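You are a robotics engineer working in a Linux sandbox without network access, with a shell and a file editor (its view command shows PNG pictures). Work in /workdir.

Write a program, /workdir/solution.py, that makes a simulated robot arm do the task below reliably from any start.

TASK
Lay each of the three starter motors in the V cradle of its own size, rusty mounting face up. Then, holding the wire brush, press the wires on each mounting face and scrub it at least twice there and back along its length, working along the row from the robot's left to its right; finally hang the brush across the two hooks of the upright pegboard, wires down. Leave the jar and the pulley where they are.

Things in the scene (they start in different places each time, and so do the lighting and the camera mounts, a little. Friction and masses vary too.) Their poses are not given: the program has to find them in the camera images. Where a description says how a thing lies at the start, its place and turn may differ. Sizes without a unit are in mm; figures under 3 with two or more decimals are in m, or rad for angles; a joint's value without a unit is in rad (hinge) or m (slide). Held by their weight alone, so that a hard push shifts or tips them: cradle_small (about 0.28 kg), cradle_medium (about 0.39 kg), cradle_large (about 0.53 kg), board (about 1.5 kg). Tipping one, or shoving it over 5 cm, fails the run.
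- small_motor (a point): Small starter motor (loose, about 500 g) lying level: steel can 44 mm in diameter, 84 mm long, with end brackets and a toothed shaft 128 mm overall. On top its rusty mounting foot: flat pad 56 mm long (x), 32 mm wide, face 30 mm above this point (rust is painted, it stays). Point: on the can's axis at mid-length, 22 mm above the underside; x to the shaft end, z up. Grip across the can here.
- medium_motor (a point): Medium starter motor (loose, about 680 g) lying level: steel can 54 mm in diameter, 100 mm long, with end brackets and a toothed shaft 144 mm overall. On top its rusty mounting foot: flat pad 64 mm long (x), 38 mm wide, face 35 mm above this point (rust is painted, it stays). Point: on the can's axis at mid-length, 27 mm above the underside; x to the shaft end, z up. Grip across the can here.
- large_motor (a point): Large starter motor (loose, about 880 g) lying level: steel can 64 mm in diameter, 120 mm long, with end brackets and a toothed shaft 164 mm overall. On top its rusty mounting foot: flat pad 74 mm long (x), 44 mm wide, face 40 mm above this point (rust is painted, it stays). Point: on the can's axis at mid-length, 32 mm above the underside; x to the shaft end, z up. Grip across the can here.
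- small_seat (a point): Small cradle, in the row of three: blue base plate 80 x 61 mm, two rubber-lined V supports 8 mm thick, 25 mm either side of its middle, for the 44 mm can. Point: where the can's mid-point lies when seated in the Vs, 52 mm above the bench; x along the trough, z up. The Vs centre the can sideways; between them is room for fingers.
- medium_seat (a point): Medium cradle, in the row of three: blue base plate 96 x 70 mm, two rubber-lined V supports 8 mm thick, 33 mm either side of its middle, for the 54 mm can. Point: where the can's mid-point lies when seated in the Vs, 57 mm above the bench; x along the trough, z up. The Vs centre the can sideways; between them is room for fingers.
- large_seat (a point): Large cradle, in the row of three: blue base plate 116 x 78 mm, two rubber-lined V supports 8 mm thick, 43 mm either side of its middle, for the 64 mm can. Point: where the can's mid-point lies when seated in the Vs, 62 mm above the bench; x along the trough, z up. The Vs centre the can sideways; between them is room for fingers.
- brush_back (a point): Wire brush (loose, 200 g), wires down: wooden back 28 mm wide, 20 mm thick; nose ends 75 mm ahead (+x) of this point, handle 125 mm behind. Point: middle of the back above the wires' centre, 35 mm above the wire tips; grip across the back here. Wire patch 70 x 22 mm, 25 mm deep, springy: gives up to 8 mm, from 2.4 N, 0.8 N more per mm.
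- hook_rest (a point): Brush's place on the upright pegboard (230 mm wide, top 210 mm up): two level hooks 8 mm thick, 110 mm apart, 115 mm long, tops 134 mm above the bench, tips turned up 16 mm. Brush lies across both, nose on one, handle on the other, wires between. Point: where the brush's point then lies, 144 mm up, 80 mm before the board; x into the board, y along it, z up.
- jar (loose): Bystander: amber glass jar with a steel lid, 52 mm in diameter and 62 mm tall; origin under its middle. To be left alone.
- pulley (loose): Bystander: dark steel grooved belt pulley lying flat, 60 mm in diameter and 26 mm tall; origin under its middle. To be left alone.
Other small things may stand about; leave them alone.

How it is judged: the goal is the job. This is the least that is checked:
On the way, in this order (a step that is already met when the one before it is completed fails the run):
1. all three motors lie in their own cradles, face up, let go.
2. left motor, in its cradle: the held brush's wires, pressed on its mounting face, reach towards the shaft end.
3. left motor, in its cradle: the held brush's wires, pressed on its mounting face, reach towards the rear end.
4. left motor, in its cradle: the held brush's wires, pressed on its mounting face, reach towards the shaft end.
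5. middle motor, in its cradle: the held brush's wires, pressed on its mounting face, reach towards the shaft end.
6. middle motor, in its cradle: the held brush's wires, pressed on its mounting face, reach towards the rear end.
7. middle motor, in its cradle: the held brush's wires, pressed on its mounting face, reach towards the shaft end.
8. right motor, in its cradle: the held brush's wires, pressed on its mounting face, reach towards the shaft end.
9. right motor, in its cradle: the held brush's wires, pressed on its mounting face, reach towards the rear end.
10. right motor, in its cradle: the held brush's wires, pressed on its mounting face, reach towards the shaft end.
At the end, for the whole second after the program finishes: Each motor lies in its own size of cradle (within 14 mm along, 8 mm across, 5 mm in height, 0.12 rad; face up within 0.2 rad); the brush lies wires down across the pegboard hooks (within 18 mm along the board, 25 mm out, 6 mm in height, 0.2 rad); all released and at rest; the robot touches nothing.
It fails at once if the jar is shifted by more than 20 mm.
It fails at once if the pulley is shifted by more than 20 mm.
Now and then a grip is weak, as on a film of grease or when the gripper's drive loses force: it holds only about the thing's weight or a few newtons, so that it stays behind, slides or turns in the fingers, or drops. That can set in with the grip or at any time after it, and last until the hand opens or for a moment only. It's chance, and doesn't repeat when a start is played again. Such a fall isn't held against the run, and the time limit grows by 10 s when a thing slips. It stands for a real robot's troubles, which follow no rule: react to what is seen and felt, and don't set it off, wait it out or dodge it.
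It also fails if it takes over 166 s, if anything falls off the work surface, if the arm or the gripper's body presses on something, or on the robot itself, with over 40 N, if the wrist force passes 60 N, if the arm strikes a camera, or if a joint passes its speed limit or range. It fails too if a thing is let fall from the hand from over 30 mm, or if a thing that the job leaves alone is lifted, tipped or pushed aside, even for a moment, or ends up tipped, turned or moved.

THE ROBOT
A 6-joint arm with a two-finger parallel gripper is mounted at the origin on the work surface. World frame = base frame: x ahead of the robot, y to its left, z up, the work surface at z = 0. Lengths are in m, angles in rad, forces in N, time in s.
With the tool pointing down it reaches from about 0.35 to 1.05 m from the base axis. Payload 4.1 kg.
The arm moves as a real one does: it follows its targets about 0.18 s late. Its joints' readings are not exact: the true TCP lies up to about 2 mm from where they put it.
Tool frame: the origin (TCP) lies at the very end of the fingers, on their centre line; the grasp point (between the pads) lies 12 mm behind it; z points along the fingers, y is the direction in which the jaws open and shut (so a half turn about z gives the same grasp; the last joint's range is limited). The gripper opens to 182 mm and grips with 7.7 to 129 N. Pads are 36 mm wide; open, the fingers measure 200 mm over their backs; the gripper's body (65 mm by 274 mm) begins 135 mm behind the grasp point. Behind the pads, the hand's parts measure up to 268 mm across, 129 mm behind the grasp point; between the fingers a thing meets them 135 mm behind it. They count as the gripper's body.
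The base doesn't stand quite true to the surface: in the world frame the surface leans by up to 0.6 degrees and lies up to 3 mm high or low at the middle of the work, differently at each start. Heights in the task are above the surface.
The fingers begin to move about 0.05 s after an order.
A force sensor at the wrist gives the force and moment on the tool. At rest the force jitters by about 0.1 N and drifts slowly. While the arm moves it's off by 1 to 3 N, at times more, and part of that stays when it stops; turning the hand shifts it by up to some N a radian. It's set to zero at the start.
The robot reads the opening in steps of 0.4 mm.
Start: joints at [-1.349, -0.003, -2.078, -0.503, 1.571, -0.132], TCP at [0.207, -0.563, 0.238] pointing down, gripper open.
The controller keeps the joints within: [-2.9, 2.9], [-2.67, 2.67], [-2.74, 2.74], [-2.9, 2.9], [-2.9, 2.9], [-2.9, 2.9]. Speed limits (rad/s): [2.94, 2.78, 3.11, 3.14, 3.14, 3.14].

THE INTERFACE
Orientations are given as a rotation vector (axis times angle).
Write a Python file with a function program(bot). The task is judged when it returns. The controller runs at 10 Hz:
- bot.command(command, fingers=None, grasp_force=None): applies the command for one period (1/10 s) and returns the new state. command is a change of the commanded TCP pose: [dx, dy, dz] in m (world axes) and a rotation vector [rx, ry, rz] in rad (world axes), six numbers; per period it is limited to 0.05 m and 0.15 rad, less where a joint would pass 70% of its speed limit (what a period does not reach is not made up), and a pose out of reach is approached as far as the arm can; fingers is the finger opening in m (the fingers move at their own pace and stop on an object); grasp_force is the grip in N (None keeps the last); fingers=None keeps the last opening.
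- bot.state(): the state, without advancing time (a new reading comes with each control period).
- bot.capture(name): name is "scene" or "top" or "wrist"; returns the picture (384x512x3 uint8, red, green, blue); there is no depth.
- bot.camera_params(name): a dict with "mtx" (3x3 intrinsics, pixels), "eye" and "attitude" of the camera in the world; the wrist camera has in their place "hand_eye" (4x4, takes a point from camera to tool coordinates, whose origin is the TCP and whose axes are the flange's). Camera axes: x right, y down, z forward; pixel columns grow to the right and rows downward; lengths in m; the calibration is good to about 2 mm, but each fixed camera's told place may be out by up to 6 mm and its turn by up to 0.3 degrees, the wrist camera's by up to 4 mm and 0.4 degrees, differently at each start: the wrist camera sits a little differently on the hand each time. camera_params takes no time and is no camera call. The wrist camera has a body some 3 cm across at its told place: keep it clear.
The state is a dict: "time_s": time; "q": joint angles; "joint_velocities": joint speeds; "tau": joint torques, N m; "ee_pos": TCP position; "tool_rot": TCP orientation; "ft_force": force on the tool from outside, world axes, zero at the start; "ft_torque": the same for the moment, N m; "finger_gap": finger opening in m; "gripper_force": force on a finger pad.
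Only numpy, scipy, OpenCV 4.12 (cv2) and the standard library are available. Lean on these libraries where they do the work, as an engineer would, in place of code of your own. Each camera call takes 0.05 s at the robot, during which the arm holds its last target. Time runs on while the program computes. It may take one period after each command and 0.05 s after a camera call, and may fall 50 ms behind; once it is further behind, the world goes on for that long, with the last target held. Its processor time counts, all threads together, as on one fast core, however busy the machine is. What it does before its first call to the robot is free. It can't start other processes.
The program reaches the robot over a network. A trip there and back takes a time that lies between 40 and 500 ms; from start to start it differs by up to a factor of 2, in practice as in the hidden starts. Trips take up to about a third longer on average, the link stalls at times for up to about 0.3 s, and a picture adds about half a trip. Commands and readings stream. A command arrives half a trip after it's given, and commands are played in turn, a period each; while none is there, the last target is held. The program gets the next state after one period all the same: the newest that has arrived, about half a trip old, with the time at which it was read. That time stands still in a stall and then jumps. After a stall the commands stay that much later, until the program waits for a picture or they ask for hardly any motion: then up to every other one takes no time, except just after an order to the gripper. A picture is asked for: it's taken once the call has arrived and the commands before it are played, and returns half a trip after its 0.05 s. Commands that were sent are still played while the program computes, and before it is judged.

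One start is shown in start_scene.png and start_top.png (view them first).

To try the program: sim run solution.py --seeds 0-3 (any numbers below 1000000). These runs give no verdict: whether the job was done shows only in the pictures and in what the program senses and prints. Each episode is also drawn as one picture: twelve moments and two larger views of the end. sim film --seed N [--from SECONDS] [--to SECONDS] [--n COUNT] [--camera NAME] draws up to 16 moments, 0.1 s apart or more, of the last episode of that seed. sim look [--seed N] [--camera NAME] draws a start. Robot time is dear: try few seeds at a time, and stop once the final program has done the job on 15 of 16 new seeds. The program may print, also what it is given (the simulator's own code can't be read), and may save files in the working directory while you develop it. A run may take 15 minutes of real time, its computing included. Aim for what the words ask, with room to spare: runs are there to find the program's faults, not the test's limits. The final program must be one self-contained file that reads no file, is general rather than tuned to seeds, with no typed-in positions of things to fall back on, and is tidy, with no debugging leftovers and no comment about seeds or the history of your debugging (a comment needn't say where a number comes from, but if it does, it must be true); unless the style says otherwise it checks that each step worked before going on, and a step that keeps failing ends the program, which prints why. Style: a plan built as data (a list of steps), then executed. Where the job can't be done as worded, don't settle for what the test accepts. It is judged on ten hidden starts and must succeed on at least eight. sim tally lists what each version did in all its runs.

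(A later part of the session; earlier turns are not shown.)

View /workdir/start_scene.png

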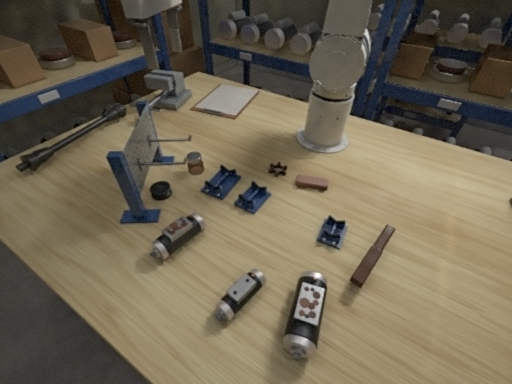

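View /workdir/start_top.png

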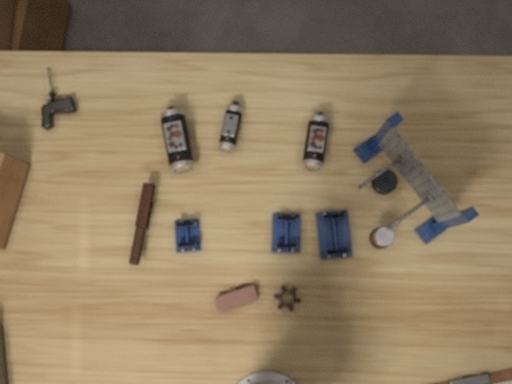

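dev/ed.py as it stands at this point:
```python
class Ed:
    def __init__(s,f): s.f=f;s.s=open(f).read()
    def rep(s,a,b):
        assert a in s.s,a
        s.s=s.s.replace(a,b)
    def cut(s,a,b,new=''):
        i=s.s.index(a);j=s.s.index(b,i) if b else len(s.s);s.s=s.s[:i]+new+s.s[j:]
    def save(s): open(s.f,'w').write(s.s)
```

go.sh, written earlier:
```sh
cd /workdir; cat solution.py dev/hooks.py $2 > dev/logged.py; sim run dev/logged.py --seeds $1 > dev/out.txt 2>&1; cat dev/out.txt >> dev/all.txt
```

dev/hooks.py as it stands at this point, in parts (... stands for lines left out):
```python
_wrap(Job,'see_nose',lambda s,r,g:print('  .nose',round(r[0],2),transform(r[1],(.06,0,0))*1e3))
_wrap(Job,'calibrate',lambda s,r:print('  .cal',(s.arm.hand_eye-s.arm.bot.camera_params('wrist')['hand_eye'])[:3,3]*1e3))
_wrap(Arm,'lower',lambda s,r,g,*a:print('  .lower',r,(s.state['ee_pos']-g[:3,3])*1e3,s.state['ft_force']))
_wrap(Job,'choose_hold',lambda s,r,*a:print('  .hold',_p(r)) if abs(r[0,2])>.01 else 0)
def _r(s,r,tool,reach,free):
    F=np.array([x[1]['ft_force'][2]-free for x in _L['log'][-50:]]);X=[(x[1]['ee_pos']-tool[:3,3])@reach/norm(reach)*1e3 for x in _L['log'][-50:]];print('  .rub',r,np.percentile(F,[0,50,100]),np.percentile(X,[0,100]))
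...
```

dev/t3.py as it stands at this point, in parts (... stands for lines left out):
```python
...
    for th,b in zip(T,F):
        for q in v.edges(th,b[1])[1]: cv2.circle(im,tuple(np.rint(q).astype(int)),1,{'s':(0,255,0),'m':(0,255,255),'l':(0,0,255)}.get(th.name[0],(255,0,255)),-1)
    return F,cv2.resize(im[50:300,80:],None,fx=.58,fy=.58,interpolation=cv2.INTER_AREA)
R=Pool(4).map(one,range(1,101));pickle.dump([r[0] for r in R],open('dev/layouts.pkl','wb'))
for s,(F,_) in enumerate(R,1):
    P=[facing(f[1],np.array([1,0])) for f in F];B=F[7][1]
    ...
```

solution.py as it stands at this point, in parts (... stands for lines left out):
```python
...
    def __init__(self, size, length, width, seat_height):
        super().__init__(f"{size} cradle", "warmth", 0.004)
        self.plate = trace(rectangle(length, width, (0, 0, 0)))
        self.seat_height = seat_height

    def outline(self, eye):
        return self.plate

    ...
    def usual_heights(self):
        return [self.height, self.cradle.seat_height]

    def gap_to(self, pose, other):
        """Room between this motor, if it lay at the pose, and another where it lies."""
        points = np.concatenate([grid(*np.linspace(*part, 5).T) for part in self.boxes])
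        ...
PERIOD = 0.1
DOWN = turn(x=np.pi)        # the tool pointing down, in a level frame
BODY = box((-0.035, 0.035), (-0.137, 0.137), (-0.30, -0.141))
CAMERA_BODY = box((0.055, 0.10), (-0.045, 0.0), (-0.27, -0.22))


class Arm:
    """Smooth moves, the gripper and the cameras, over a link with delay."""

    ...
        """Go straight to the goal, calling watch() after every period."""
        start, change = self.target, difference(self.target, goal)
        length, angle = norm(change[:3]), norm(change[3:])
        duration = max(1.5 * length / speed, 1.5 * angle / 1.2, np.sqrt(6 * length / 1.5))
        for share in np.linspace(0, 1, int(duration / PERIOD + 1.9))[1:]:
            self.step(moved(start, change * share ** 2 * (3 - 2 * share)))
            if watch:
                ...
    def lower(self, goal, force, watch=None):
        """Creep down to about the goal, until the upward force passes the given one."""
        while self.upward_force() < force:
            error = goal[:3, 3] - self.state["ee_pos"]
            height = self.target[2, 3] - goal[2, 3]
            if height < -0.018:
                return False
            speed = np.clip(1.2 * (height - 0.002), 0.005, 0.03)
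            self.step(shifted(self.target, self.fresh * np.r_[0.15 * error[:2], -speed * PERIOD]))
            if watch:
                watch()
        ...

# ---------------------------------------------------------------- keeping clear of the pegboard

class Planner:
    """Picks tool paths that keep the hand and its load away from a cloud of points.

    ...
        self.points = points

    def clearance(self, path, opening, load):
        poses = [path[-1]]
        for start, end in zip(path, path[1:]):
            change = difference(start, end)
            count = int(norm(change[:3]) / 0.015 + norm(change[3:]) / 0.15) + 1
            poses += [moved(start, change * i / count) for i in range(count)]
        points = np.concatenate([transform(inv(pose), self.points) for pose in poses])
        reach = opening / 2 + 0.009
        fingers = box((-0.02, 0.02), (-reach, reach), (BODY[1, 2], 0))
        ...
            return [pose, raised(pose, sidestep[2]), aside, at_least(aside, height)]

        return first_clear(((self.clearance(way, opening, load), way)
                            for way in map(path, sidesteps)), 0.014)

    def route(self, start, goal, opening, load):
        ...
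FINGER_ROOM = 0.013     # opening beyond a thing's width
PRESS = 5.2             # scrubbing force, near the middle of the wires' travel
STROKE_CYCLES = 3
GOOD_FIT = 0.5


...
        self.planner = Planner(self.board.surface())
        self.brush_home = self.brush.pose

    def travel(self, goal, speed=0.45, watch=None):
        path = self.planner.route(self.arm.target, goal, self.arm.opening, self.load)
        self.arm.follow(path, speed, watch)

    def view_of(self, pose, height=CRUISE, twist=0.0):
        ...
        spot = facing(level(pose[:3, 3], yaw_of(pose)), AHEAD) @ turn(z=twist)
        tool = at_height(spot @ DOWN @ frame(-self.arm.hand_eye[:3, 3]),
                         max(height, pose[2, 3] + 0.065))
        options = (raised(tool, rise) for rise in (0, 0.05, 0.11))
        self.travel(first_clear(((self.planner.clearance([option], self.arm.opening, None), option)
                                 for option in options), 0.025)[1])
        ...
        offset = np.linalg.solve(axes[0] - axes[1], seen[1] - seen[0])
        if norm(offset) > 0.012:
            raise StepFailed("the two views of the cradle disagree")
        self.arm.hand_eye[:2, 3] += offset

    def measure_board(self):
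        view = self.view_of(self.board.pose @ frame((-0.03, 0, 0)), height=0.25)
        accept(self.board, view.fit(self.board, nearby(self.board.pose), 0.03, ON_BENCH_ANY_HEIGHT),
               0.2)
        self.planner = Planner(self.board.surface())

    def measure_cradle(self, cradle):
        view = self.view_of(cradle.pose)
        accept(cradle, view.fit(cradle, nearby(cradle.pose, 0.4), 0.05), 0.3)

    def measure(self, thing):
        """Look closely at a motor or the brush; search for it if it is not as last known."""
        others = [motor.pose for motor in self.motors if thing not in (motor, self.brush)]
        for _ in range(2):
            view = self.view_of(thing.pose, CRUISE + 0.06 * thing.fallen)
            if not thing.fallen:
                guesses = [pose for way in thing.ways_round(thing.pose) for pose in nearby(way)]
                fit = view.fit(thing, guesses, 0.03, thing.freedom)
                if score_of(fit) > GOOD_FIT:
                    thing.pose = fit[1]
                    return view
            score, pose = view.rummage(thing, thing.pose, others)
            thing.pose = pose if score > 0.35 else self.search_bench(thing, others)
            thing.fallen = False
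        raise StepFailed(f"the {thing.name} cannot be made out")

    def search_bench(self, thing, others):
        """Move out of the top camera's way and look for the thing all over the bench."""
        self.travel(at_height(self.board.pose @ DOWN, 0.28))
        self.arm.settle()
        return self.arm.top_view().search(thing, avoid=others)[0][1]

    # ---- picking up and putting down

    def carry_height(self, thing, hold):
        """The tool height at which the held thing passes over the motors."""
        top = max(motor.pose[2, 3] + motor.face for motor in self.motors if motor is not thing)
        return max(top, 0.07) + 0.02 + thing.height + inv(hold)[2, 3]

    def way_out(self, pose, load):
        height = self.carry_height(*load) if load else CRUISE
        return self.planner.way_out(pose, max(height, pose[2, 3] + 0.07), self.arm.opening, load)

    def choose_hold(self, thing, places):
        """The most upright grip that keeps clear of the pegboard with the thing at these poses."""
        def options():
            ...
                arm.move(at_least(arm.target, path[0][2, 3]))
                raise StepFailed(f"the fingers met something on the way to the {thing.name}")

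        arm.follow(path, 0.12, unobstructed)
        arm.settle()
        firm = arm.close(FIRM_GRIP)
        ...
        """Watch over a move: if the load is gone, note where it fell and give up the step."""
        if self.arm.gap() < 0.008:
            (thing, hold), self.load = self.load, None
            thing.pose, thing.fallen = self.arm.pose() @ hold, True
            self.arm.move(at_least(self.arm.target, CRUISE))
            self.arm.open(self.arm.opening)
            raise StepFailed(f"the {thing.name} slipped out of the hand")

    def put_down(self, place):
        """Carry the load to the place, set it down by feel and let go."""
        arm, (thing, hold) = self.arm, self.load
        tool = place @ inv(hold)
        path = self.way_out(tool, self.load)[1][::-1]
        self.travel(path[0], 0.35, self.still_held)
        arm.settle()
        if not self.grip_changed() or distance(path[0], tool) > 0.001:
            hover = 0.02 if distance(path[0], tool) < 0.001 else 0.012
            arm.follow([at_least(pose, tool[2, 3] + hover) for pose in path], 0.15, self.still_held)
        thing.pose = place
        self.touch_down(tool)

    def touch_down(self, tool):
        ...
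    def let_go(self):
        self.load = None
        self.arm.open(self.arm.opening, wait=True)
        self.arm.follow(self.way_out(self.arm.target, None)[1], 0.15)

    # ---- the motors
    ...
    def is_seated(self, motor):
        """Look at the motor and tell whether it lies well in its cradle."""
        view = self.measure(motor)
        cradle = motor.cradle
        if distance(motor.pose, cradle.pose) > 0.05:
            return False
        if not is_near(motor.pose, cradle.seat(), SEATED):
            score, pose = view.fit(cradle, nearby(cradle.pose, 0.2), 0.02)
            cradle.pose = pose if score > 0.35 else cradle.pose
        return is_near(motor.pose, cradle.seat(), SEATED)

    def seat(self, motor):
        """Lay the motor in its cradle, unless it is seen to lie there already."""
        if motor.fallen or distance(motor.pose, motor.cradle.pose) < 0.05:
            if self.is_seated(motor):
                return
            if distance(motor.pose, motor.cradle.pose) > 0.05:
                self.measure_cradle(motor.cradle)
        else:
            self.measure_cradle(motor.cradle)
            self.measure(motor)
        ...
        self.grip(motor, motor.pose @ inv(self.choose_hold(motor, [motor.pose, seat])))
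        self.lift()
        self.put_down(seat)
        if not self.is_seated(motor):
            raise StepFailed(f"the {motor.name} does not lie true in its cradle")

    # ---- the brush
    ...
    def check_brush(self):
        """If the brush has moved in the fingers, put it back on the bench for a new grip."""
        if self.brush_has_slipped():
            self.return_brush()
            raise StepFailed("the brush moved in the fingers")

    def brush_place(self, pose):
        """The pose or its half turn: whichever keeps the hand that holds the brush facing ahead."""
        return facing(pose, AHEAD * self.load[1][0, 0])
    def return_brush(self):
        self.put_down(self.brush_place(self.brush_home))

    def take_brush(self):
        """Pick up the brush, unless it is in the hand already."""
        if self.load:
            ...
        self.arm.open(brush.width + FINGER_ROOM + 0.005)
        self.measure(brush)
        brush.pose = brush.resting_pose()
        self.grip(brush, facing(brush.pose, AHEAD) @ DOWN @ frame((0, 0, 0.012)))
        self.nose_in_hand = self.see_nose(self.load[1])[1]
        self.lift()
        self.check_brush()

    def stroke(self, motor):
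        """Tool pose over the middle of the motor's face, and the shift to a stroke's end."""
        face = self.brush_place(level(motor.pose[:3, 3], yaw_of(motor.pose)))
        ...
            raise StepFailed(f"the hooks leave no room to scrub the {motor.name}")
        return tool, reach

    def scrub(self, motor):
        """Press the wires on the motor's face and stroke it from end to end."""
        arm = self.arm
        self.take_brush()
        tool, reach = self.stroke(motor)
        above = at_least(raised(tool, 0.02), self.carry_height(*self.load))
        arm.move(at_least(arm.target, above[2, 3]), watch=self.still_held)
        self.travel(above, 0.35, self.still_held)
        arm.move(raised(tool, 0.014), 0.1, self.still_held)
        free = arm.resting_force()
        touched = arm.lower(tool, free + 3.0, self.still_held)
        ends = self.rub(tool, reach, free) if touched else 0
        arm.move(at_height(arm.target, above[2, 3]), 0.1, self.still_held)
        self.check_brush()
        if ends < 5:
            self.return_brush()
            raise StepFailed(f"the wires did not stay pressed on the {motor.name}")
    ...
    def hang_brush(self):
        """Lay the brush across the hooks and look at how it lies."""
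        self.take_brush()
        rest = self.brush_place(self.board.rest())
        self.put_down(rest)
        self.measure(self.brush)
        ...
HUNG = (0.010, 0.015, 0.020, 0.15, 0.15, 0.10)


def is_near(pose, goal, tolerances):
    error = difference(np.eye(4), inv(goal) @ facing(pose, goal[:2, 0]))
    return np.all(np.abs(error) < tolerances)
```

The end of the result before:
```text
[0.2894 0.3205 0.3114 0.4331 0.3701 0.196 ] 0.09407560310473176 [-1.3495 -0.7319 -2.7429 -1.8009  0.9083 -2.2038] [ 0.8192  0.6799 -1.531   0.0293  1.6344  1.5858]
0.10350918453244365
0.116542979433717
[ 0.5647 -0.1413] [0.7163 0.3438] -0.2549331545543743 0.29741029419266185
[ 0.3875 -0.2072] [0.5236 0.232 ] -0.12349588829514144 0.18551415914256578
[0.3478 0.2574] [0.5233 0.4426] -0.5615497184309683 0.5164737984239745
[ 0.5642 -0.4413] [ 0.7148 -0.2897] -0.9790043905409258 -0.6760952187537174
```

```bash
cd /workdir; python3 - <<'E'
import pickle,numpy as np
from scipy.spatial.transform import Rotation as R
from scipy.optimize import least_squares
np.set_printoptions(precision=4,suppress=True)
S=[s for _,s in pickle.load(open('dev/logs/14684.pkl','rb'))['log']]+[x[2] for x in pickle.load(open('dev/ex2.pkl','rb'))['log']]
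q=np.array([s['q'] for s in S]);p=np.array([s['ee_pos'] for s in S]);z=R.from_rotvec([s['tool_rot'] for s in S]).as_matrix()[:,:,2]
def res(x):
    L,a,h,l1,l2,o,d,e,w=x;W=p-L*z;r=W[:,0]*np.cos(q[:,0])+W[:,1]*np.sin(q[:,0]);t=q[:,1]-q[:,2]+o;s=q[:,1]-q[:,2]+q[:,3]
    return np.r_[r-a-l1*np.sin(q[:,1])-l2*np.sin(t)-d*np.sin(s)-e*np.cos(s),W[:,2]-h-l1*np.cos(q[:,1])-l2*np.cos(t)-d*np.cos(s)+e*np.sin(s),-W[:,0]*np.sin(q[:,0])+W[:,1]*np.cos(q[:,0])-w]
o=least_squares(res,[.4,0,.3,.4,.5,0,0,0,0]);print(o.x,np.abs(o.fun).max())
L,a,h,l1,l2,of=o.x[:6]
for e in (2.74,2.72,2.70): print(np.sqrt(l1*l1+l2*l2+2*l1*l2*np.cos(e+of)))
E
```

```text
[ 0.3155 -0.      0.3116  0.4483  0.4265 -0.      0.2227 -0.      0.0787] 4.3424129712828257e-16
0.17577195219098984
0.18427010792543613
0.1927556190908715
```

```bash
cd /workdir/dev; python3 - <<'E'
from ed import Ed
e=Ed('../solution.py')
e.rep('''class Arm:''','''def elbow_span(tool):
    """Distance from the shoulder to the fourth joint, which the elbow's range limits."""
    wrist = tool[:3, 3] - 0.3155 * tool[:3, 2]
    azimuth = np.arctan2(wrist[1], wrist[0]) - np.arcsin(min(1, 0.0787 / norm(wrist[:2])))
    plane = np.array([[np.cos(azimuth), np.sin(azimuth), 0], [0, 0, 1]])
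    link = (plane @ tool[:3, 2])[::-1] * (-1, 1)
    return norm(plane @ wrist - 0.2227 * link / norm(link) - (0, 0.3116))


class Arm:''')
e.rep("(-0.27, -0.22))\n","(-0.27, -0.22))\nLEAST_SPAN = 0.181          # the elbow reaches its stop at 0.176\n")
e.rep('''        duration = max(1.5 * length / speed, 1.5 * angle / 1.2, np.sqrt(6 * length / 1.5))
''','''        shoulder_turn = (length + 0.3 * norm(change[3:5])) / elbow_span(moved(start, change / 2))
        duration = max(1.5 * length / speed, 1.2 * angle, shoulder_turn, 2 * np.sqrt(length))
''')
e.rep("speed = np.clip(1.2 * (height - 0.002), 0.005, 0.03)","speed = np.clip(2.5 * (height - 0.002), 0.006, 0.04)\n            trim = 0.2 * (error - np.clip(error, -0.0008, 0.0008))")
e.rep('''error = goal[:3, 3] - self.state["ee_pos"]''','''error = goal[:2, 3] - self.state["ee_pos"][:2]''')
e.rep("np.r_[0.15 * error[:2], -speed","np.r_[trim, -speed")
e.rep('''        poses = [path[-1]]
''','''        """The least distance to the points along the path; negative if it is out of reach."""
        poses = [path[-1]]
''')
e.rep('''        points = np.concatenate([transform(inv(pose), self.points)''','''        spare = min(map(elbow_span, poses)) - LEAST_SPAN
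        if spare < 0:
            return spare
        points = np.concatenate([transform(inv(pose), self.points)''')
e.rep("for rise in (0, 0.05, 0.11)","for rise in (0, 0.025, 0.055, 0.11)")
e.rep("        self.seat_height = seat_height\n","        self.seat_height = seat_height\n        self.measured = False   # seen closely since anything last touched it\n")
e.rep('''        self.arm.hand_eye[:2, 3] += offset
''','''        self.arm.hand_eye[:2, 3] += offset
        cradle.pose, cradle.measured = shifted(cradle.pose, (*axes[1] @ offset, 0)), True
''')
e.cut('    def measure_cradle','    # ---- picking','''    def measure_cradle(self, cradle):
        if not cradle.measured:
            view = self.view_of(cradle.pose)
            accept(cradle, view.fit(cradle, nearby(cradle.pose, 0.4), 0.05), 0.3)
            cradle.measured = True

    def measure(self, thing):
        """Look closely at a motor or the brush; search for it if it is not as last known."""
        for guess in self.whereabouts(thing):
            view = self.view_of(guess)
            guesses = [pose for way in thing.ways_round(guess) for pose in nearby(way)]
            score, pose = view.fit(thing, guesses, 0.03, thing.freedom)
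            if score > GOOD_FIT:
                thing.pose, thing.fallen = pose, False
                return view
        raise StepFailed(f"the {thing.name} cannot be made out")

    def whereabouts(self, thing):
        """Poses that the thing may have, from ever wider searches."""
        others = [motor.pose for motor in self.motors if thing not in (motor, self.brush)]
        if not thing.fallen:
            yield thing.pose
        score, pose = self.view_of(thing.pose, height=0.2).rummage(thing, thing.pose, others)
        if score > 0.4:
            yield pose
            yield self.arm.wrist_view().rummage(thing, pose, others)[1]
        self.travel(at_height(self.board.pose @ DOWN, 0.28))    # out of the top camera's way
        self.arm.settle()
        pose = self.arm.top_view().search(thing, avoid=others)[0][1]
        yield pose
        yield self.arm.wrist_view().rummage(thing, pose, others)[1]

''')
e.cut('    def choose_hold','    def grip(','''    def choose_grip(self, thing, room_for_work):
        """The most upright tool pose on the thing that has room there, and where it is taken."""
        def options():
            for lean in (0, 0.15, -0.2, 0.35, -0.35, 0.5, -0.5):
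                tip_room = (thing.height - 0.010 - 0.018 * abs(np.sin(lean))) / np.cos(lean)
                tool = (facing(thing.pose, AHEAD) @ turn(y=lean) @ DOWN
                        @ frame((0, 0, min(0.013, tip_room))))
                load = thing, inv(tool) @ thing.pose
                yield min(self.way_out(tool, load)[0], room_for_work(load)), tool

        clearance, tool = first_clear(options(), ROOM)
        if clearance < 0.002:
            raise StepFailed(f"there is no room to handle the {thing.name}")
        return tool

''')
e.rep("for way in map(path, sidesteps)), 0.014)","for way in map(path, sidesteps)), ROOM)")
e.rep("class Planner:","ROOM = 0.012        # clearance wanted in slow moves\n\n\nclass Planner:")
e.rep("arm.follow(path, 0.12, unobstructed)","arm.follow(path, 0.18, unobstructed)")
e.rep("self.travel(path[0], 0.35, self.still_held)","self.travel(path[0], self.still_held)")
e.rep("self.travel(above, 0.35, self.still_held)","self.travel(above, self.still_held)")
e.rep("def travel(self, goal, speed=0.45, watch=None)","def travel(self, goal, watch=None)")
e.rep("self.arm.follow(path, speed, watch)","self.arm.follow(path, watch=watch)")
e.rep('''        arm, (thing, hold) = self.arm, self.load
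        tool = place @ inv(hold)
''','''        arm, (thing, hold) = self.arm, self.load
        tool = tool_for(place, hold)
''')
e.rep("        thing.pose = place\n","        thing.pose = tool @ hold\n")
e.rep("hover = 0.02 if","hover = 0.016 if")
e.rep("None)[1], 0.15)","None)[1], 0.2)")
e.cut('        if motor.fallen or distance','        if not self.is_seated(motor):\n            raise','''        cradle = motor.cradle
        if not self.load:
            if not motor.fallen and distance(motor.pose, cradle.pose) > 0.05:
                self.measure_cradle(cradle)
            if self.is_seated(motor):
                return
            if distance(motor.pose, cradle.pose) > 0.05:
                self.measure_cradle(cradle)
            self.arm.open(motor.width + FINGER_ROOM)
            motor.pose = motor.resting_pose()
            self.grip(motor, self.choose_grip(
                motor, lambda load: self.way_out(tool_for(cradle.seat(), load[1]), load)[0]))
            self.lift()
        cradle.measured = False
        self.put_down(cradle.seat())
''')
e.rep('''            thing.pose, thing.fallen = self.arm.pose() @ hold, True
''','''            thing.pose, thing.fallen = self.arm.pose() @ hold, True
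            for cradle in self.cradles:
                cradle.measured = False
''')
e.cut('    def brush_place','    def take_brush')
e.rep("self.return_brush()","self.put_down(self.brush_home)")
e.rep("self.grip(brush, facing(brush.pose, AHEAD) @ DOWN @ frame((0, 0, 0.012)))","""self.grip(brush, self.choose_grip(
            brush, lambda load: min(self.scrub_pose(motor, load)[0] for motor in self.motors)))""")
e.cut('    def stroke(','    def scrub(','''    def scrub_pose(self, motor, load):
        """Clearance and tool pose at mid-stroke; the brush goes askew if a hook is in its way."""
        face = raised(at_height(motor.pose, motor.cradle.seat_height), motor.face)
        stroke = motor.stroke()

        def options():
            for skew in (0, 0.15, 0.3, 0.6, 0.9, 1.2):
                for aside in (0, motor.pad[1] / 2 - 0.012):
                    position = face[:3, 3] + (0, aside, self.brush.height)
                    tool = tool_for(level(position, yaw_of(face) + skew), load[1])
                    sweep = [shifted(tool, stroke), shifted(tool, -stroke), raised(tool, 0.04)]
                    yield self.planner.clearance(sweep, self.brush.width, load), tool

        return first_clear(options(), ROOM)

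''')
e.rep("tool, reach = self.stroke(motor)","tool = self.scrub_pose(motor, self.load)[1]")
e.rep("self.rub(tool, reach, free) if","self.rub(tool, motor.stroke(), free) if")
e.rep('''    def gap_to(self''','''    def stroke(self):
        """The shift from the middle of the face to where a scrubbing stroke turns."""
        return turn(z=yaw_of(self.pose))[:3, 0] * 0.42 * self.pad[0]

    def gap_to(self''')
e.rep("rest = self.brush_place(self.board.rest())","rest = self.board.rest()")
e.rep('''def is_near(''','''def tool_for(place, hold):
    """The tool pose, facing ahead, that puts the held thing at the place, either way round."""
    return facing(place, AHEAD * hold[0, 0]) @ inv(hold)


def is_near(''')
e.rep("GOOD_FIT = 0.5","GOOD_FIT = 0.52")
e.save()
e=Ed('hooks.py');e.rep("'choose_hold'","'choose_grip'");e.rep("abs(r[0,2])>.01","abs(r[0,2])>.05");e.save()
E
cd ..; cat > dev/t4.py <<'E'
import sys,pickle,time;sys.path.insert(0,'.')
from solution import *
D=pickle.load(open('dev/ex2.pkl','rb'))
class B:
    def state(s): return D['w'][0][1]
    def camera_params(s,n): return D['P'][n]
for s,F in enumerate(pickle.load(open('dev/layouts.pkl','rb')),1):
    j=Job(B());t=time.process_time()
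    for th,f in zip(j.motors+j.cradles+[j.brush,j.board],F): th.pose=f[1]
    j.planner=Planner(j.board.surface());o=[];bad=False
    def note(n,tool,c):
        global bad
        o.append(f'{n} lean {-tool[0,2]:.2f} c {[round(x*1e3) for x in c]}');bad|=min(c)<.012
    try:
        for m in j.seating_order():
            j.arm.opening=m.width+FINGER_ROOM;room=lambda l:j.way_out(tool_for(m.cradle.seat(),l[1]),l)[0]
            tool=j.choose_grip(m,room);l=(m,inv(tool)@m.pose);a=j.way_out(tool,l);b=j.way_out(tool_for(m.cradle.seat(),l[1]),l)
            r=j.planner.route(a[1][-1],b[1][-1],j.arm.opening,l);note(m.name[0],tool,[a[0],b[0],j.planner.clearance(r,j.arm.opening,l),min(m.gap_to(m.cradle.seat(),x) for x in j.motors if x is not m),min(m.gap_to(m.pose,x) for x in j.motors if x is not m)]);m.pose=m.cradle.seat()
        j.arm.opening=.046;tool=j.choose_grip(j.brush,lambda l:min(j.scrub_pose(m,l)[0] for m in j.motors));l=(j.brush,inv(tool)@j.brush.pose)
        sp=[j.scrub_pose(m,l) for m in j.motors];note('b',tool,[x[0] for x in sp]+[j.way_out(tool_for(j.board.rest(),l[1]),l)[0]]);y=max(yaw_of(x[1]) for x in sp);o.append(f'yaw {y:.2f}');bad|=y>.2
    except StepFailed as e: o.append(str(e));bad=True
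    if bad: print(s,*o,round(time.process_time()-t,2),sep=' | ')
E
OMP_NUM_THREADS=1 python3 dev/t4.py; bash dev/go.sh 0; cat dev/out.txt
```

```text
1 | s lean 0.00 c [215, 131, 162, 102, 101] | m lean -0.00 c [376, 53, 68, 97, 182] | l lean -0.00 c [39, 306, 71, 117, 93] | b lean -0.00 c [158, 78, 324, 1] | yaw 0.18 | 0.07
2 | s lean -0.00 c [170, 174, 166, 51, 71] | m lean 0.00 c [22, 86, 78, 88, 121] | l lean 0.00 c [260, 40, 42, 44, 51] | b lean -0.00 c [189, 118, 37, 1] | yaw -0.06 | 0.07
3 | s lean 0.00 c [405, 132, 164, 57, 152] | m lean 0.00 c [25, 43, 57, 138, 63] | l lean -0.00 c [213, 279, 221, 97, 55] | b lean -0.00 c [158, 55, 299, 1] | yaw 0.02 | 0.07
4 | s lean -0.00 c [340, 207, 229, 104, 140] | m lean -0.00 c [18, 83, 49, 48, 119] | l lean -0.00 c [180, 36, 32, 152, 48] | b lean -0.00 c [219, 126, 24, 1] | yaw -0.01 | 0.07
5 | s lean 0.00 c [145, 67, 111, 53, 33] | m lean -0.00 c [62, 323, 123, 45, 53] | l lean -0.00 c [346, 176, 210, 46, 42] | b lean -0.00 c [112, 325, 190, 1] | yaw -0.01 | 0.06
6 | s lean 0.00 c [33, 56, 70, 198, 134] | m lean 0.00 c [388, 362, 376, 94, 112] | l lean -0.00 c [205, 148, 185, 81, 94] | b lean -0.00 c [94, 369, 172, 1] | yaw 0.12 | 0.05
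7 | s lean -0.00 c [17, 43, 35, 266, 153] | m lean 0.00 c [292, 149, 180, 17, 28] | l lean 0.00 c [197, 280, 232, 55, 17] | b lean 0.00 c [46, 174, 288, 1] | yaw 0.10 | 0.05
8 | s lean 0.00 c [342, 265, 282, 145, 179] | m lean -0.00 c [129, 34, 32, 49, 72] | l lean 0.00 c [20, 60, 47, 83, 52] | b lean 0.00 c [280, 14, 117, 1] | yaw 0.08 | 0.06
9 | s lean -0.00 c [65, 52, 78, 202, 64] | m lean -0.00 c [283, 124, 160, 75, 68] | l lean -0.00 c [171, 232, 203, 51, 73] | b lean 0.00 c [95, 149, 243, 1] | yaw 0.16 | 0.05
10 | s lean 0.00 c [64, 32, 53, 219, 89] | m lean 0.00 c [188, 128, 163, 119, 115] | l lean -0.00 c [372, 247, 272, 53, 195] | b lean -0.00 c [46, 159, 261, 1] | yaw 0.08 | 0.06
11 | s lean -0.00 c [158, 251, 180, 43, 37] | m lean -0.00 c [303, 42, 82, 129, 38] | l lean 0.00 c [76, 96, 97, 67, 132] | b lean -0.00 c [260, 67, 135, 1] | yaw 0.04 | 0.06
12 | s lean -0.00 c [388, 67, 117, 37, 112] | m lean -0.00 c [237, 163, 192, 55, 85] | l lean 0.00 c [87, 336, 108, 108, 45] | b lean 0.00 c [102, 182, 348, 1] | yaw 0.04 | 0.07
13 | s lean -0.00 c [342, 40, 94, 82, 129] | m lean 0.00 c [160, 137, 160, 65, 87] | l lean -0.00 c [57, 270, 91, 101, 81] | b lean -0.00 c [76, 160, 281, 1] | yaw 0.13 | 0.06
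14 | s lean -0.00 c [31, 172, 59, 43, 164] | m lean -0.00 c [247, 36, 51, 183, 34] | l lean 0.00 c [359, 296, 317, 50, 144] | b lean -0.00 c [194, 54, 304, 1] | yaw 0.11 | 0.06
15 | s lean 0.00 c [205, 307, 225, 31, 105] | m lean 0.00 c [50, 86, 111, 264, 188] | l lean -0.00 c [382, 223, 251, 67, 30] | b lean 0.00 c [312, 122, 234, 1] | yaw 0.10 | 0.06
16 | s lean -0.00 c [172, 36, 67, 56, 49] | m lean -0.00 c [25, 111, 53, 51, 53] | l lean 0.00 c [290, 240, 266, 121, 221] | b lean -0.00 c [49, 134, 252, 1] | yaw 0.13 | 0.06
17 | s lean -0.00 c [334, 292, 304, 87, 50] | m lean 0.00 c [228, 44, 85, 47, 45] | l lean -0.00 c [114, 187, 141, 48, 47] | b lean 0.00 c [298, 92, 210, 1] | yaw 0.06 | 0.07
18 | s lean -0.00 c [131, 278, 160, 62, 57] | m lean 0.00 c [371, 48, 78, 69, 62] | l lean -0.00 c [56, 110, 82, 62, 65] | b lean -0.00 c [286, 82, 153, 1] | yaw 0.13 | 0.07
19 | s lean 0.00 c [90, 219, 104, 65, 123] | m lean 0.00 c [351, 91, 134, 146, 35] | l lean -0.00 c [257, 330, 284, 50, 64] | b lean 0.00 c [228, 122, 340, 1] | yaw 0.03 | 0.07
20 | m lean 0.15 c [22, 30, 37, 203, 121] | l lean -0.00 c [295, 150, 189, 98, 116] | s lean -0.00 c [127, 298, 177, 156, 90] | b lean -0.00 c [303, 33, 170, 1] | yaw 0.15 | 0.07
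21 | s lean 0.00 c [258, 49, 48, 159, 106] | m lean 0.48 c [12, 164, 42, 111, 41] | l lean 0.00 c [107, 50, 116, 84, 112] | b lean -0.00 c [46, 207, 117, 1] | yaw 0.10 | 0.17
22 | s lean 0.00 c [50, 67, 98, 198, 117] | m lean 0.00 c [216, 275, 241, 37, 30] | l lean -0.00 c [305, 194, 224, 46, 37] | b lean -0.00 c [112, 285, 202, 1] | yaw 0.11 | 0.07
23 | s lean -0.00 c [73, 228, 79, 48, 29] | m lean 0.00 c [283, 117, 155, 28, 43] | there is no room to handle the large motor | 0.12
24 | s lean 0.00 c [169, 239, 193, 45, 85] | m lean -0.00 c [22, 109, 56, 79, 225] | l lean 0.00 c [310, 44, 45, 150, 45] | b lean -0.00 c [252, 139, 31, 1] | yaw 0.03 | 0.07
25 | s lean 0.15 c [19, 66, 66, 255, 121] | m lean 0.00 c [168, 132, 155, 113, 40] | l lean -0.00 c [268, 218, 246, 60, 145] | b lean -0.00 c [99, 151, 238, 1] | yaw 0.16 | 0.09
26 | s lean -0.00 c [407, 166, 192, 47, 105] | m lean -0.00 c [248, 35, 68, 17, 45] | l lean 0.00 c [53, 283, 80, 64, 17] | b lean -0.00 c [188, 81, 302, 1] | yaw 0.05 | 0.08
27 | s lean -0.00 c [166, 246, 190, 46, 70] | m lean -0.00 c [282, 93, 138, 36, 46] | l lean 0.15 c [18, 13, 13, 130, 38] | b lean 0.00 c [250, 123, 31, 1] | yaw -0.04 | 0.12
28 | s lean 0.00 c [196, 150, 177, 38, 66] | m lean 0.00 c [84, 39, 64, 169, 40] | l lean 0.00 c [392, 290, 312, 77, 208] | b lean 0.00 c [168, 61, 309, 1] | yaw 0.09 | 0.07
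29 | s lean -0.00 c [264, 329, 280, 48, 74] | m lean -0.00 c [29, 207, 100, 130, 252] | l lean -0.00 c [384, 128, 168, 81, 50] | b lean 0.00 c [330, 215, 149, 1] | yaw 0.07 | 0.07
30 | s lean -0.00 c [9, 32, 32, 148, 114] | m lean 0.00 c [276, 210, 233, 31, 106] | l lean -0.00 c [102, 103, 142, 64, 36] | b lean 0.00 c [50, 219, 136, 1] | yaw 0.09 | 0.27
31 | s lean 0.00 c [308, 60, 101, 17, 63] | m lean -0.00 c [56, 113, 81, 62, 14] | l lean -0.00 c [215, 270, 232, 88, 62] | b lean 0.00 c [99, 143, 289, 1] | yaw 0.13 | 0.06
32 | s lean 0.00 c [291, 258, 275, 61, 75] | m lean 0.33 c [20, 18, 31, 181, 137] | l lean -0.00 c [147, 162, 177, 76, 61] | b lean -0.00 c [265, 60, 178, 1] | yaw 0.08 | 0.1
33 | s lean -0.00 c [21, 36, 36, 232, 120] | m lean 0.00 c [189, 103, 143, 100, 57] | l lean -0.00 c [301, 225, 253, 70, 144] | b lean 0.00 c [52, 135, 241, 1] | yaw 0.01 | 0.06
34 | s lean -0.00 c [183, 345, 205, 86, 106] | m lean 0.00 c [392, 49, 107, 73, 95] | l lean 0.00 c [14, 110, 101, 58, 80] | b lean -0.00 c [349, 91, 140, 1] | yaw 0.07 | 0.07
35 | s lean 0.00 c [73, 64, 63, 111, 89] | l lean -0.00 c [220, 88, 135, 79, 261] | there is no room to handle the medium motor | 0.13
36 | s lean 0.00 c [371, 167, 193, 47, 59] | m lean 0.15 c [31, 328, 70, 77, 135] | l lean -0.00 c [247, 67, 84, 187, 50] | b lean 0.00 c [184, 343, 83, 1] | yaw 0.12 | 0.08
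37 | s lean 0.00 c [357, 272, 289, 111, 136] | m lean 0.48 c [8, 122, 76, 64, 116] | l lean -0.00 c [171, 102, 102, 123, 88] | b lean 0.00 c [275, 188, 104, 1] | yaw 0.10 | 0.14
38 | s lean 0.00 c [349, 229, 248, 40, 179] | m lean 0.15 c [17, 30, 35, 180, 87] | l lean 0.00 c [106, 135, 151, 94, 40] | b lean -0.00 c [238, 17, 160, 1] | yaw 0.01 | 0.07
39 | s lean -0.00 c [319, 134, 160, 24, 151] | m lean 0.00 c [103, 246, 148, 114, 26] | l lean -0.00 c [19, 81, 55, 59, 59] | b lean 0.00 c [144, 254, 109, 1] | yaw 0.08 | 0.06
40 | s lean -0.00 c [178, 132, 140, 37, 119] | m lean 0.00 c [349, 263, 282, 94, 245] | l lean 0.15 c [19, 33, 36, 126, 45] | b lean 0.00 c [144, 268, 25, 1] | yaw 0.03 | 0.08
41 | s lean -0.00 c [125, 31, 45, 88, 31] | m lean 0.00 c [55, 269, 71, 86, 95] | l lean -0.00 c [359, 95, 149, 96, 83] | b lean 0.00 c [48, 283, 141, 1] | yaw 0.12 | 0.06
42 | s lean -0.00 c [188, 276, 210, 23, 79] | m lean -0.20 c [13, 149, 53, 107, 277] | l lean -0.00 c [329, 41, 59, 117, 26] | b lean 0.00 c [285, 157, 61, 1] | yaw 0.12 | 0.09
43 | s lean 0.00 c [63, 196, 112, 97, 82] | m lean -0.00 c [334, 319, 328, 81, 48] | l lean -0.00 c [225, 40, 59, 174, 95] | b lean -0.00 c [206, 324, 62, 1] | yaw 0.12 | 0.06
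44 | s lean 0.47 c [23, 57, 36, 48, 84] | m lean 0.00 c [341, 263, 282, 100, 152] | l lean 0.00 c [134, 38, 30, 103, 60] | b lean -0.00 c [109, 274, 24, 1] | yaw 0.17 | 0.13
45 | s lean -0.00 c [13, 52, 33, 249, 115] | m lean 0.00 c [343, 132, 167, 93, 107] | l lean 0.00 c [178, 240, 201, 67, 96] | b lean 0.00 c [73, 152, 259, 1] | yaw 0.13 | 0.06
46 | s lean 0.00 c [65, 211, 110, 66, 55] | m lean -0.20 c [4, 61, 53, 130, 237] | l lean -0.20 c [255, 12, 19, 41, 66] | b lean -0.00 c [224, 107, 28, 1] | yaw 0.11 | 0.19
47 | s lean 0.00 c [266, 200, 222, 35, 61] | m lean -0.00 c [111, 52, 100, 162, 37] | l lean -0.00 c [392, 324, 344, 54, 127] | b lean -0.00 c [218, 106, 337, 1] | yaw 0.15 | 0.06
48 | s lean -0.00 c [196, 280, 201, 119, 51] | m lean -0.00 c [330, 35, 50, 46, 119] | l lean -0.00 c [93, 107, 110, 77, 46] | b lean -0.00 c [294, 69, 147, 1] | yaw 0.10 | 0.06
49 | m lean -0.00 c [422, 335, 349, 64, 146] | l lean -0.00 c [210, 46, 87, 118, 65] | s lean 0.00 c [66, 212, 122, 84, 117] | b lean 0.00 c [221, 348, 83, 1] | yaw 0.18 | 0.06
50 | s lean -0.00 c [186, 42, 80, 55, 87] | m lean -0.00 c [322, 135, 169, 52, 227] | l lean 0.00 c [53, 240, 87, 51, 52] | b lean -0.00 c [81, 163, 259, 1] | yaw 0.12 | 0.07
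51 | s lean 0.00 c [216, 267, 235, 119, 122] | m lean -0.00 c [399, 37, 61, 52, 119] | l lean 0.00 c [41, 151, 102, 78, 52] | b lean -0.00 c [273, 69, 173, 1] | yaw 0.09 | 0.07
52 | s lean -0.00 c [258, 78, 123, 45, 119] | m lean -0.00 c [137, 28, 28, 118, 54] | l lean -0.00 c [30, 198, 67, 85, 49] | b lean -0.00 c [108, 25, 216, 1] | yaw 0.03 | 0.08
53 | s lean -0.00 c [79, 368, 115, 106, 76] | m lean 0.00 c [429, 37, 81, 181, 115] | l lean -0.00 c [195, 159, 177, 82, 181] | b lean -0.00 c [372, 76, 173, 1] | yaw 0.16 | 0.06
54 | s lean 0.15 c [19, 88, 45, 37, 110] | m lean 0.00 c [307, 232, 253, 59, 65] | l lean -0.00 c [177, 44, 61, 78, 35] | b lean 0.00 c [127, 245, 75, 1] | yaw 0.08 | 0.08
55 | there is no room to handle the small motor | 0.11
56 | s lean -0.00 c [311, 91, 132, 44, 30] | m lean 0.00 c [230, 192, 212, 60, 116] | l lean -0.00 c [49, 309, 122, 74, 45] | b lean -0.00 c [124, 201, 317, 1] | yaw 0.12 | 0.07
57 | s lean 0.00 c [265, 147, 176, 16, 108] | m lean 0.00 c [115, 24, 32, 73, 19] | l lean 0.34 c [22, 35, 40, 73, 75] | there is no room to handle the brush | 0.29
58 | s lean -0.00 c [416, 368, 380, 174, 203] | m lean 0.00 c [159, 132, 158, 26, 39] | l lean -0.00 c [58, 77, 99, 57, 36] | b lean -0.00 c [368, 151, 106, 1] | yaw -0.03 | 0.05
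59 | s lean 0.00 c [214, 165, 190, 71, 61] | m lean 0.00 c [414, 328, 343, 112, 241] | l lean 0.00 c [104, 87, 116, 87, 70] | b lean -0.00 c [180, 342, 124, 1] | yaw 0.14 | 0.06
60 | s lean -0.00 c [36, 111, 48, 34, 71] | m lean 0.00 c [131, 225, 169, 68, 37] | l lean -0.00 c [311, 28, 28, 108, 86] | b lean 0.00 c [139, 244, 26, 1] | yaw 0.14 | 0.06
61 | s lean 0.00 c [114, 49, 79, 149, 27] | m lean -0.00 c [280, 209, 232, 153, 191] | l lean 0.00 c [31, 95, 67, 68, 153] | b lean 0.00 c [76, 231, 136, 1] | yaw 0.15 | 0.06
62 | s lean -0.00 c [189, 89, 131, 44, 67] | m lean -0.00 c [322, 313, 328, 174, 193] | l lean 0.00 c [51, 172, 132, 50, 44] | b lean -0.00 c [116, 325, 182, 1] | yaw 0.14 | 0.07
63 | s lean -0.00 c [287, 98, 136, 25, 103] | m lean 0.00 c [27, 253, 59, 40, 63] | l lean 0.00 c [123, 40, 40, 60, 26] | b lean -0.00 c [121, 262, 56, 1] | yaw 0.06 | 0.06
64 | s lean -0.00 c [315, 60, 102, 78, 83] | m lean -0.00 c [39, 127, 60, 65, 64] | l lean 0.00 c [169, 277, 193, 120, 83] | b lean -0.00 c [93, 150, 294, 1] | yaw 0.13 | 0.05
65 | s lean -0.00 c [61, 77, 62, 235, 123] | m lean -0.00 c [244, 293, 248, 39, 39] | l lean 0.00 c [337, 163, 199, 84, 39] | b lean -0.00 c [101, 301, 182, 1] | yaw -0.09 | 0.06
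66 | s lean 0.00 c [423, 189, 212, 34, 109] | m lean -0.00 c [82, 387, 117, 112, 90] | l lean -0.00 c [236, 80, 116, 147, 34] | b lean -0.00 c [201, 390, 107, 1] | yaw 0.05 | 0.06
67 | s lean 0.34 c [5, 110, 35, 21, 163] | m lean -0.00 c [309, 60, 74, 166, 80] | l lean 0.00 c [158, 298, 199, 104, 21] | b lean 0.00 c [153, 61, 302, 1] | yaw -0.03 | 0.13
68 | s lean -0.00 c [85, 170, 126, 69, 114] | m lean 0.00 c [351, 348, 354, 48, 28] | l lean -0.00 c [258, 87, 139, 117, 49] | b lean -0.00 c [182, 350, 126, 1] | yaw 0.11 | 0.06
69 | s lean -0.00 c [144, 201, 147, 101, 92] | m lean 0.00 c [325, 80, 129, 73, 107] | l lean -0.00 c [16, 29, 29, 87, 99] | b lean -0.00 c [220, 124, 45, 1] | yaw 0.09 | 0.06
70 | s lean -0.00 c [88, 97, 117, 52, 73] | m lean 0.34 c [11, 216, 42, 67, 52] | l lean 0.00 c [261, 54, 54, 118, 86] | b lean 0.00 c [122, 253, 57, 1] | yaw 0.13 | 0.15
71 | s lean -0.00 c [190, 305, 211, 72, 109] | m lean 0.00 c [17, 35, 39, 291, 256] | l lean -0.00 c [361, 89, 145, 66, 78] | b lean 0.00 c [309, 38, 129, 1] | yaw 0.07 | 0.07
72 | s lean 0.15 c [19, 240, 72, 23, 60] | m lean -0.00 c [255, 116, 154, 33, 19] | l lean 0.00 c [115, 26, 26, 121, 34] | b lean -0.00 c [255, 146, 40, 1] | yaw -0.04 | 0.08
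73 | s lean -0.00 c [43, 43, 89, 177, 111] | m lean -0.00 c [213, 287, 238, 50, 59] | l lean -0.00 c [333, 127, 171, 62, 48] | b lean -0.00 c [94, 295, 153, 1] | yaw 0.10 | 0.06
74 | s lean 0.00 c [337, 218, 238, 33, 152] | m lean 0.00 c [134, 27, 27, 28, 33] | l lean 0.48 c [17, 93, 49, 71, 29] | b lean -0.00 c [236, 32, 147, 1] | yaw 0.15 | 0.13
75 | s lean -0.19 c [14, 12, 23, 230, 114] | m lean -0.00 c [130, 146, 152, 139, 45] | l lean -0.00 c [246, 249, 258, 70, 139] | b lean -0.00 c [18, 169, 258, 1] | yaw 0.15 | 0.08
76 | s lean 0.00 c [49, 89, 96, 293, 141] | m lean -0.00 c [389, 362, 376, 83, 75] | l lean 0.00 c [243, 166, 198, 72, 80] | b lean -0.00 c [112, 372, 183, 1] | yaw 0.14 | 0.05
77 | s lean -0.00 c [374, 292, 308, 24, 98] | m lean 0.00 c [229, 151, 181, 38, 26] | l lean 0.00 c [56, 40, 40, 149, 39] | b lean 0.00 c [303, 170, 43, 1] | yaw 0.02 | 0.05
78 | s lean -0.00 c [139, 110, 132, 137, 123] | m lean -0.00 c [318, 61, 61, 134, 219] | there is no room to handle the large motor | 0.13
79 | s lean -0.00 c [329, 159, 186, 79, 102] | m lean -0.00 c [201, 269, 224, 67, 76] | l lean 0.00 c [18, 43, 46, 134, 94] | b lean -0.00 c [171, 280, 64, 1] | yaw 0.03 | 0.06
80 | s lean -0.00 c [56, 143, 108, 66, 66] | m lean 0.00 c [308, 41, 77, 111, 65] | l lean 0.00 c [183, 256, 220, 66, 73] | b lean 0.00 c [156, 66, 264, 1] | yaw 0.05 | 0.06
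81 | m lean 0.00 c [18, 119, 89, 76, 169] | s lean -0.00 c [240, 45, 84, 97, 75] | l lean -0.00 c [430, 353, 372, 166, 245] | b lean 0.00 c [88, 150, 368, 1] | yaw 0.12 | 0.06
82 | s lean 0.15 c [25, 248, 70, 54, 138] | m lean -0.00 c [189, 129, 147, 132, 57] | l lean -0.00 c [351, 34, 34, 74, 57] | b lean 0.00 c [263, 145, 27, 1] | yaw 0.10 | 0.07
83 | s lean 0.34 c [33, 84, 66, 65, 79] | m lean -0.00 c [284, 44, 61, 118, 83] | l lean 0.00 c [140, 230, 186, 65, 70] | b lean -0.00 c [138, 41, 238, 1] | yaw 0.06 | 0.09
84 | s lean 0.00 c [281, 31, 47, 110, 87] | m lean -0.00 c [56, 184, 72, 32, 62] | l lean -0.00 c [130, 78, 136, 55, 37] | b lean -0.00 c [36, 199, 125, 1] | yaw 0.11 | 0.07
85 | s lean 0.00 c [24, 223, 70, 34, 60] | m lean -0.00 c [157, 106, 145, 56, 57] | l lean -0.00 c [232, 66, 97, 82, 32] | b lean 0.00 c [232, 141, 89, 1] | yaw 0.07 | 0.07
86 | s lean -0.00 c [134, 140, 157, 81, 57] | m lean -0.00 c [80, 236, 92, 53, 86] | l lean -0.00 c [328, 106, 139, 55, 56] | b lean 0.00 c [155, 244, 132, 1] | yaw 0.02 | 0.13
87 | s lean 0.00 c [282, 273, 276, 149, 51] | l lean -0.00 c [24, 27, 27, 211, 83] | m lean 0.00 c [188, 124, 159, 67, 148] | b lean -0.00 c [278, 143, 39, 1] | yaw 0.01 | 0.07
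88 | s lean -0.00 c [374, 87, 130, 42, 136] | m lean 0.00 c [174, 38, 51, 103, 43] | l lean 0.00 c [30, 281, 67, 128, 56] | b lean -0.00 c [125, 35, 293, 1] | yaw 0.08 | 0.07
89 | s lean -0.00 c [120, 32, 77, 36, 83] | m lean -0.00 c [26, 106, 81, 49, 34] | l lean 0.00 c [273, 201, 230, 49, 176] | b lean 0.00 c [61, 132, 217, 1] | yaw 0.13 | 0.08
90 | s lean -0.00 c [318, 31, 41, 69, 100] | m lean 0.00 c [175, 240, 192, 207, 126] | l lean 0.00 c [17, 132, 62, 54, 76] | b lean 0.00 c [24, 254, 163, 1] | yaw 0.14 | 0.04
91 | s lean 0.00 c [37, 61, 95, 212, 84] | m lean 0.00 c [389, 348, 362, 140, 150] | l lean 0.00 c [181, 159, 181, 87, 140] | b lean 0.00 c [100, 358, 179, 1] | yaw 0.15 | 0.05
92 | s lean 0.00 c [311, 256, 273, 20, 58] | m lean -0.00 c [187, 185, 185, 80, 28] | l lean 0.00 c [21, 43, 42, 183, 98] | b lean 0.00 c [263, 191, 47, 1] | yaw 0.02 | 0.07
93 | s lean 0.00 c [97, 285, 134, 31, 28] | m lean 0.00 c [373, 67, 121, 162, 86] | l lean -0.00 c [201, 185, 210, 62, 35] | b lean -0.00 c [290, 113, 202, 1] | yaw 0.13 | 0.06
94 | s lean 0.00 c [191, 230, 212, 74, 37] | m lean 0.00 c [280, 35, 68, 43, 78] | l lean 0.00 c [49, 91, 78, 45, 45] | b lean 0.00 c [239, 83, 137, 1] | yaw 0.09 | 0.06
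95 | s lean -0.00 c [349, 318, 327, 45, 85] | m lean 0.00 c [213, 56, 114, 45, 48] | l lean -0.00 c [35, 168, 115, 99, 45] | b lean -0.00 c [321, 101, 183, 1] | yaw 0.06 | 0.06
96 | s lean 0.00 c [343, 180, 204, 87, 109] | m lean 0.00 c [187, 313, 215, 94, 95] | l lean 0.00 c [16, 105, 88, 96, 92] | b lean -0.00 c [188, 322, 126, 1] | yaw 0.15 | 0.06
97 | s lean 0.00 c [70, 296, 77, 91, 65] | m lean 0.00 c [348, 124, 160, 42, 100] | l lean 0.00 c [167, 28, 28, 133, 44] | b lean -0.00 c [304, 148, 23, 1] | yaw 0.16 | 0.06
98 | s lean -0.00 c [339, 243, 261, 75, 112] | m lean 0.00 c [17, 34, 31, 228, 79] | l lean -0.00 c [175, 64, 131, 93, 81] | b lean 0.00 c [256, 15, 119, 1] | yaw -0.04 | 0.06
99 | s lean 0.00 c [305, 171, 196, 59, 48] | m lean -0.00 c [25, 84, 109, 45, 80] | l lean -0.00 c [201, 325, 235, 117, 62] | b lean 0.00 c [187, 121, 325, 1] | yaw 0.11 | 0.05
100 | s lean -0.00 c [226, 47, 92, 71, 109] | m lean -0.00 c [81, 272, 100, 66, 67] | l lean -0.00 c [379, 157, 195, 75, 66] | b lean 0.00 c [79, 286, 172, 1] | yaw 0.19 | 0.06
seed 0: ran (180.49 s, 2.46 s of it while the program computed)
  peaks (forces smoothed over 0.04 s; joint_speed as a share of its limit): {'wrist_N': 26.71, 'joint_speed': 0.46}
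  printed:
    0.0 survey the bench: done
    7.0   .fit Cradle large cradle 0.9 [448.5 152.3   4. ] rpy [  0.   0. -13.]
    9.6   .fit Cradle large cradle 0.83 [449.1 147.7   4. ] rpy [  0.    0.  -13.5]
    9.6   .cal [ 3.3 -0.9 -0. ]
    9.6 calibrate the wrist camera: done
    12.1   .fit Board pegboard 0.49 [ 693.8 -360.4    8.9] rpy [  0.    0.  -82.1]
    12.1 measure the pegboard: done
    13.9   .fit Cradle small cradle 0.86 [ 491.1 -157.2    4. ] rpy [  0.    0.  -11.8]
    15.9   .fit Motor small motor 0.83 [678.2 182.   23.2] rpy [ 0.6  0.3 16.8]
    25.8   .lower True [ 0.2 -0.9 -1.6] [-5.6  1.4  6.8]
    28.7   .fit Motor small motor 0.75 [ 491.7 -158.2   51.3] rpy [ -4.2  -0.1 -12.3]
    28.7   .near True [ 0.7 -1.  -0.7 -4.2 -0.1 -0.5]
    28.7   .near True [ 0.7 -1.  -0.7 -4.2 -0.1 -0.5]
    28.7 seat the small motor: done
    30.5   .fit Cradle medium cradle 0.85 [421.8  29.4   4. ] rpy [   0.     0.  -309.7]
    32.4   .fit Motor medium motor 0.81 [ 642.8 -112.8   26.5] rpy [  1.8  -0.1 -25.2]
    32.5   .hold [ 639.  -111.6   16.2] rpy [-312.2   35.   -24.5]
    41.8   .lower True [ 0.3 -0.   0.5] [-9.   1.7 13.7]
    44.4   .fit Motor medium motor 0.7 [422.5  29.1  56.6] rpy [-3.5 -0.1  3.8]
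    44.4   .near True [-0.7  0.3 -0.4  3.5  0.  -0.7]
    44.4   .near True [-0.7  0.3 -0.4  3.5  0.  -0.7]
    44.4 seat the medium motor: done
    46.2   .fit Motor large motor 0.81 [676.3  89.8  33.4] rpy [0.8 0.4 4.8]
    55.9   .lower True [0.5 0.2 0.1] [-8.6 -1.8  8.1]
    58.4   .fit Motor large motor 0.8 [452.7 149.7  64.6] rpy [  0.8   0.7 -14. ]
    58.4   .near True [ 1.5 -0.5  2.6  0.8  0.7 -0.5]
    58.4   .near True [ 1.5 -0.5  2.6  0.8  0.7 -0.5]
    58.4 seat the large motor: done
    60.1   .fit Brush brush 0.91 [486.3 378.7  35.2] rpy [-0.  -0.4 19.9]
    63.4   .nose 0.96 [ 58.3  -0.1 -17.6]
    66.1   .nose 0.95 [ 58.3   0.5 -12.3]
    66.1 take the brush: done
    70.0   .lower True [ 0.5 -0.8 -1.7] [-2.1 -0.4  1.4]
    75.5   .rub 3 [-0.5  4.9 10.6] [-29.8  29.3]
    76.7   .nose 0.93 [ 58.1   0.8 -11.8]
    80.4   .lower True [ 1.1  0.3 16.5] [-1.5 -1.9  1.1]
    81.8 scrub the large motor: try 1 failed: the wires did not stay pressed on the large motor
    83.2   .fit Brush brush 0.9 [490.1 377.1  35.7] rpy [-0.  -0.7 20.2]
    86.6   .nose 0.98 [ 58.6  -0.2 -17.4]
    89.1   .nose 0.96 [ 58.6   0.4 -12.3]
    93.5   .lower True [ 0.6 -0.7 -2.2] [-2.5 -0.4  1.5]
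    99.0   .rub 4 [-0.4  4.8  8.7] [-29.5  28.6]
    100.1   .nose 0.93 [ 59.1   0.6 -17.6]
    105.6   .lower True [ 0.2 -0.4 -4.5] [-2.6 -1.4  1.3]
    106.9 scrub the large motor: try 2 failed: the wires did not stay pressed on the large motor
    108.2   .fit Brush brush 0.89 [490.2 377.1  35.3] rpy [-0.  -0.9 20.1]
    111.8   .nose 0.97 [ 58.5  -0.2 -17.9]
    114.3   .nose 0.96 [ 58.7   0.4 -12.6]
    118.3   .lower True [ 0.3 -0.7 -1.5] [-2.4 -0.3  1. ]
    123.8   .rub 1 [-0.1  5.2  9.7] [-29.6  29.1]
    125.0   .nose 0.93 [ 58.4   0.8 -12.1]
    129.7   .lower True [ 0.2 -0.2 -0.2] [-2.8 -1.3  1.3]
    131.0 scrub the large motor: try 3 failed: the wires did not stay pressed on the large motor
    132.4   .fit Brush brush 0.9 [489.7 377.4  35.6] rpy [-0.  -1.  20.1]
    136.1   .nose 0.98 [ 58.5  -0.3 -18.2]
    138.7   .nose 0.96 [ 58.7   0.4 -12.6]
    142.6   .lower True [ 0.6 -1.1 -1.6] [-2.4 -0.5  1.3]
    148.1   .rub 3 [-0.4  5.2 10. ] [-29.8  29.5]
    149.2   .nose 0.93 [ 58.5   0.8 -11.8]
    153.9   .lower True [ 0.4 -0.6 -0.1] [-2.7 -1.5  1.3]
    155.2 scrub the large motor: try 4 failed: the brush moved in the fingers
    156.6   .fit Brush brush 0.88 [489.7 376.8  35.4] rpy [-0. -1. 20.]
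    159.9   .nose 0.97 [ 58.9  -0.2 -17.5]
    162.3   .nose 0.96 [ 58.8   0.4 -12.5]
    166.2   .lower True [ 0.4 -0.6 -1.7] [-2.4 -0.4  1.5]
    171.7   .rub 3 [-0.6  4.9 15.2] [-29.8  29.4]
    173.0   .nose 0.93 [ 58.8   0.8 -12.1]
    177.8   .lower True [ 0.3 -0.2 -0.7] [-3.1 -1.4  1.7]
    179.1 scrub the large motor: try 5 failed: the wires did not stay pressed on the large motor
    179.1 Stopped: could not scrub the large motor in 5 tries.
    179.1 LOG dev/logs/14684.pkl
seed 0 drawn, picture: /workdir/pics/film_5_0.png
1 run
```

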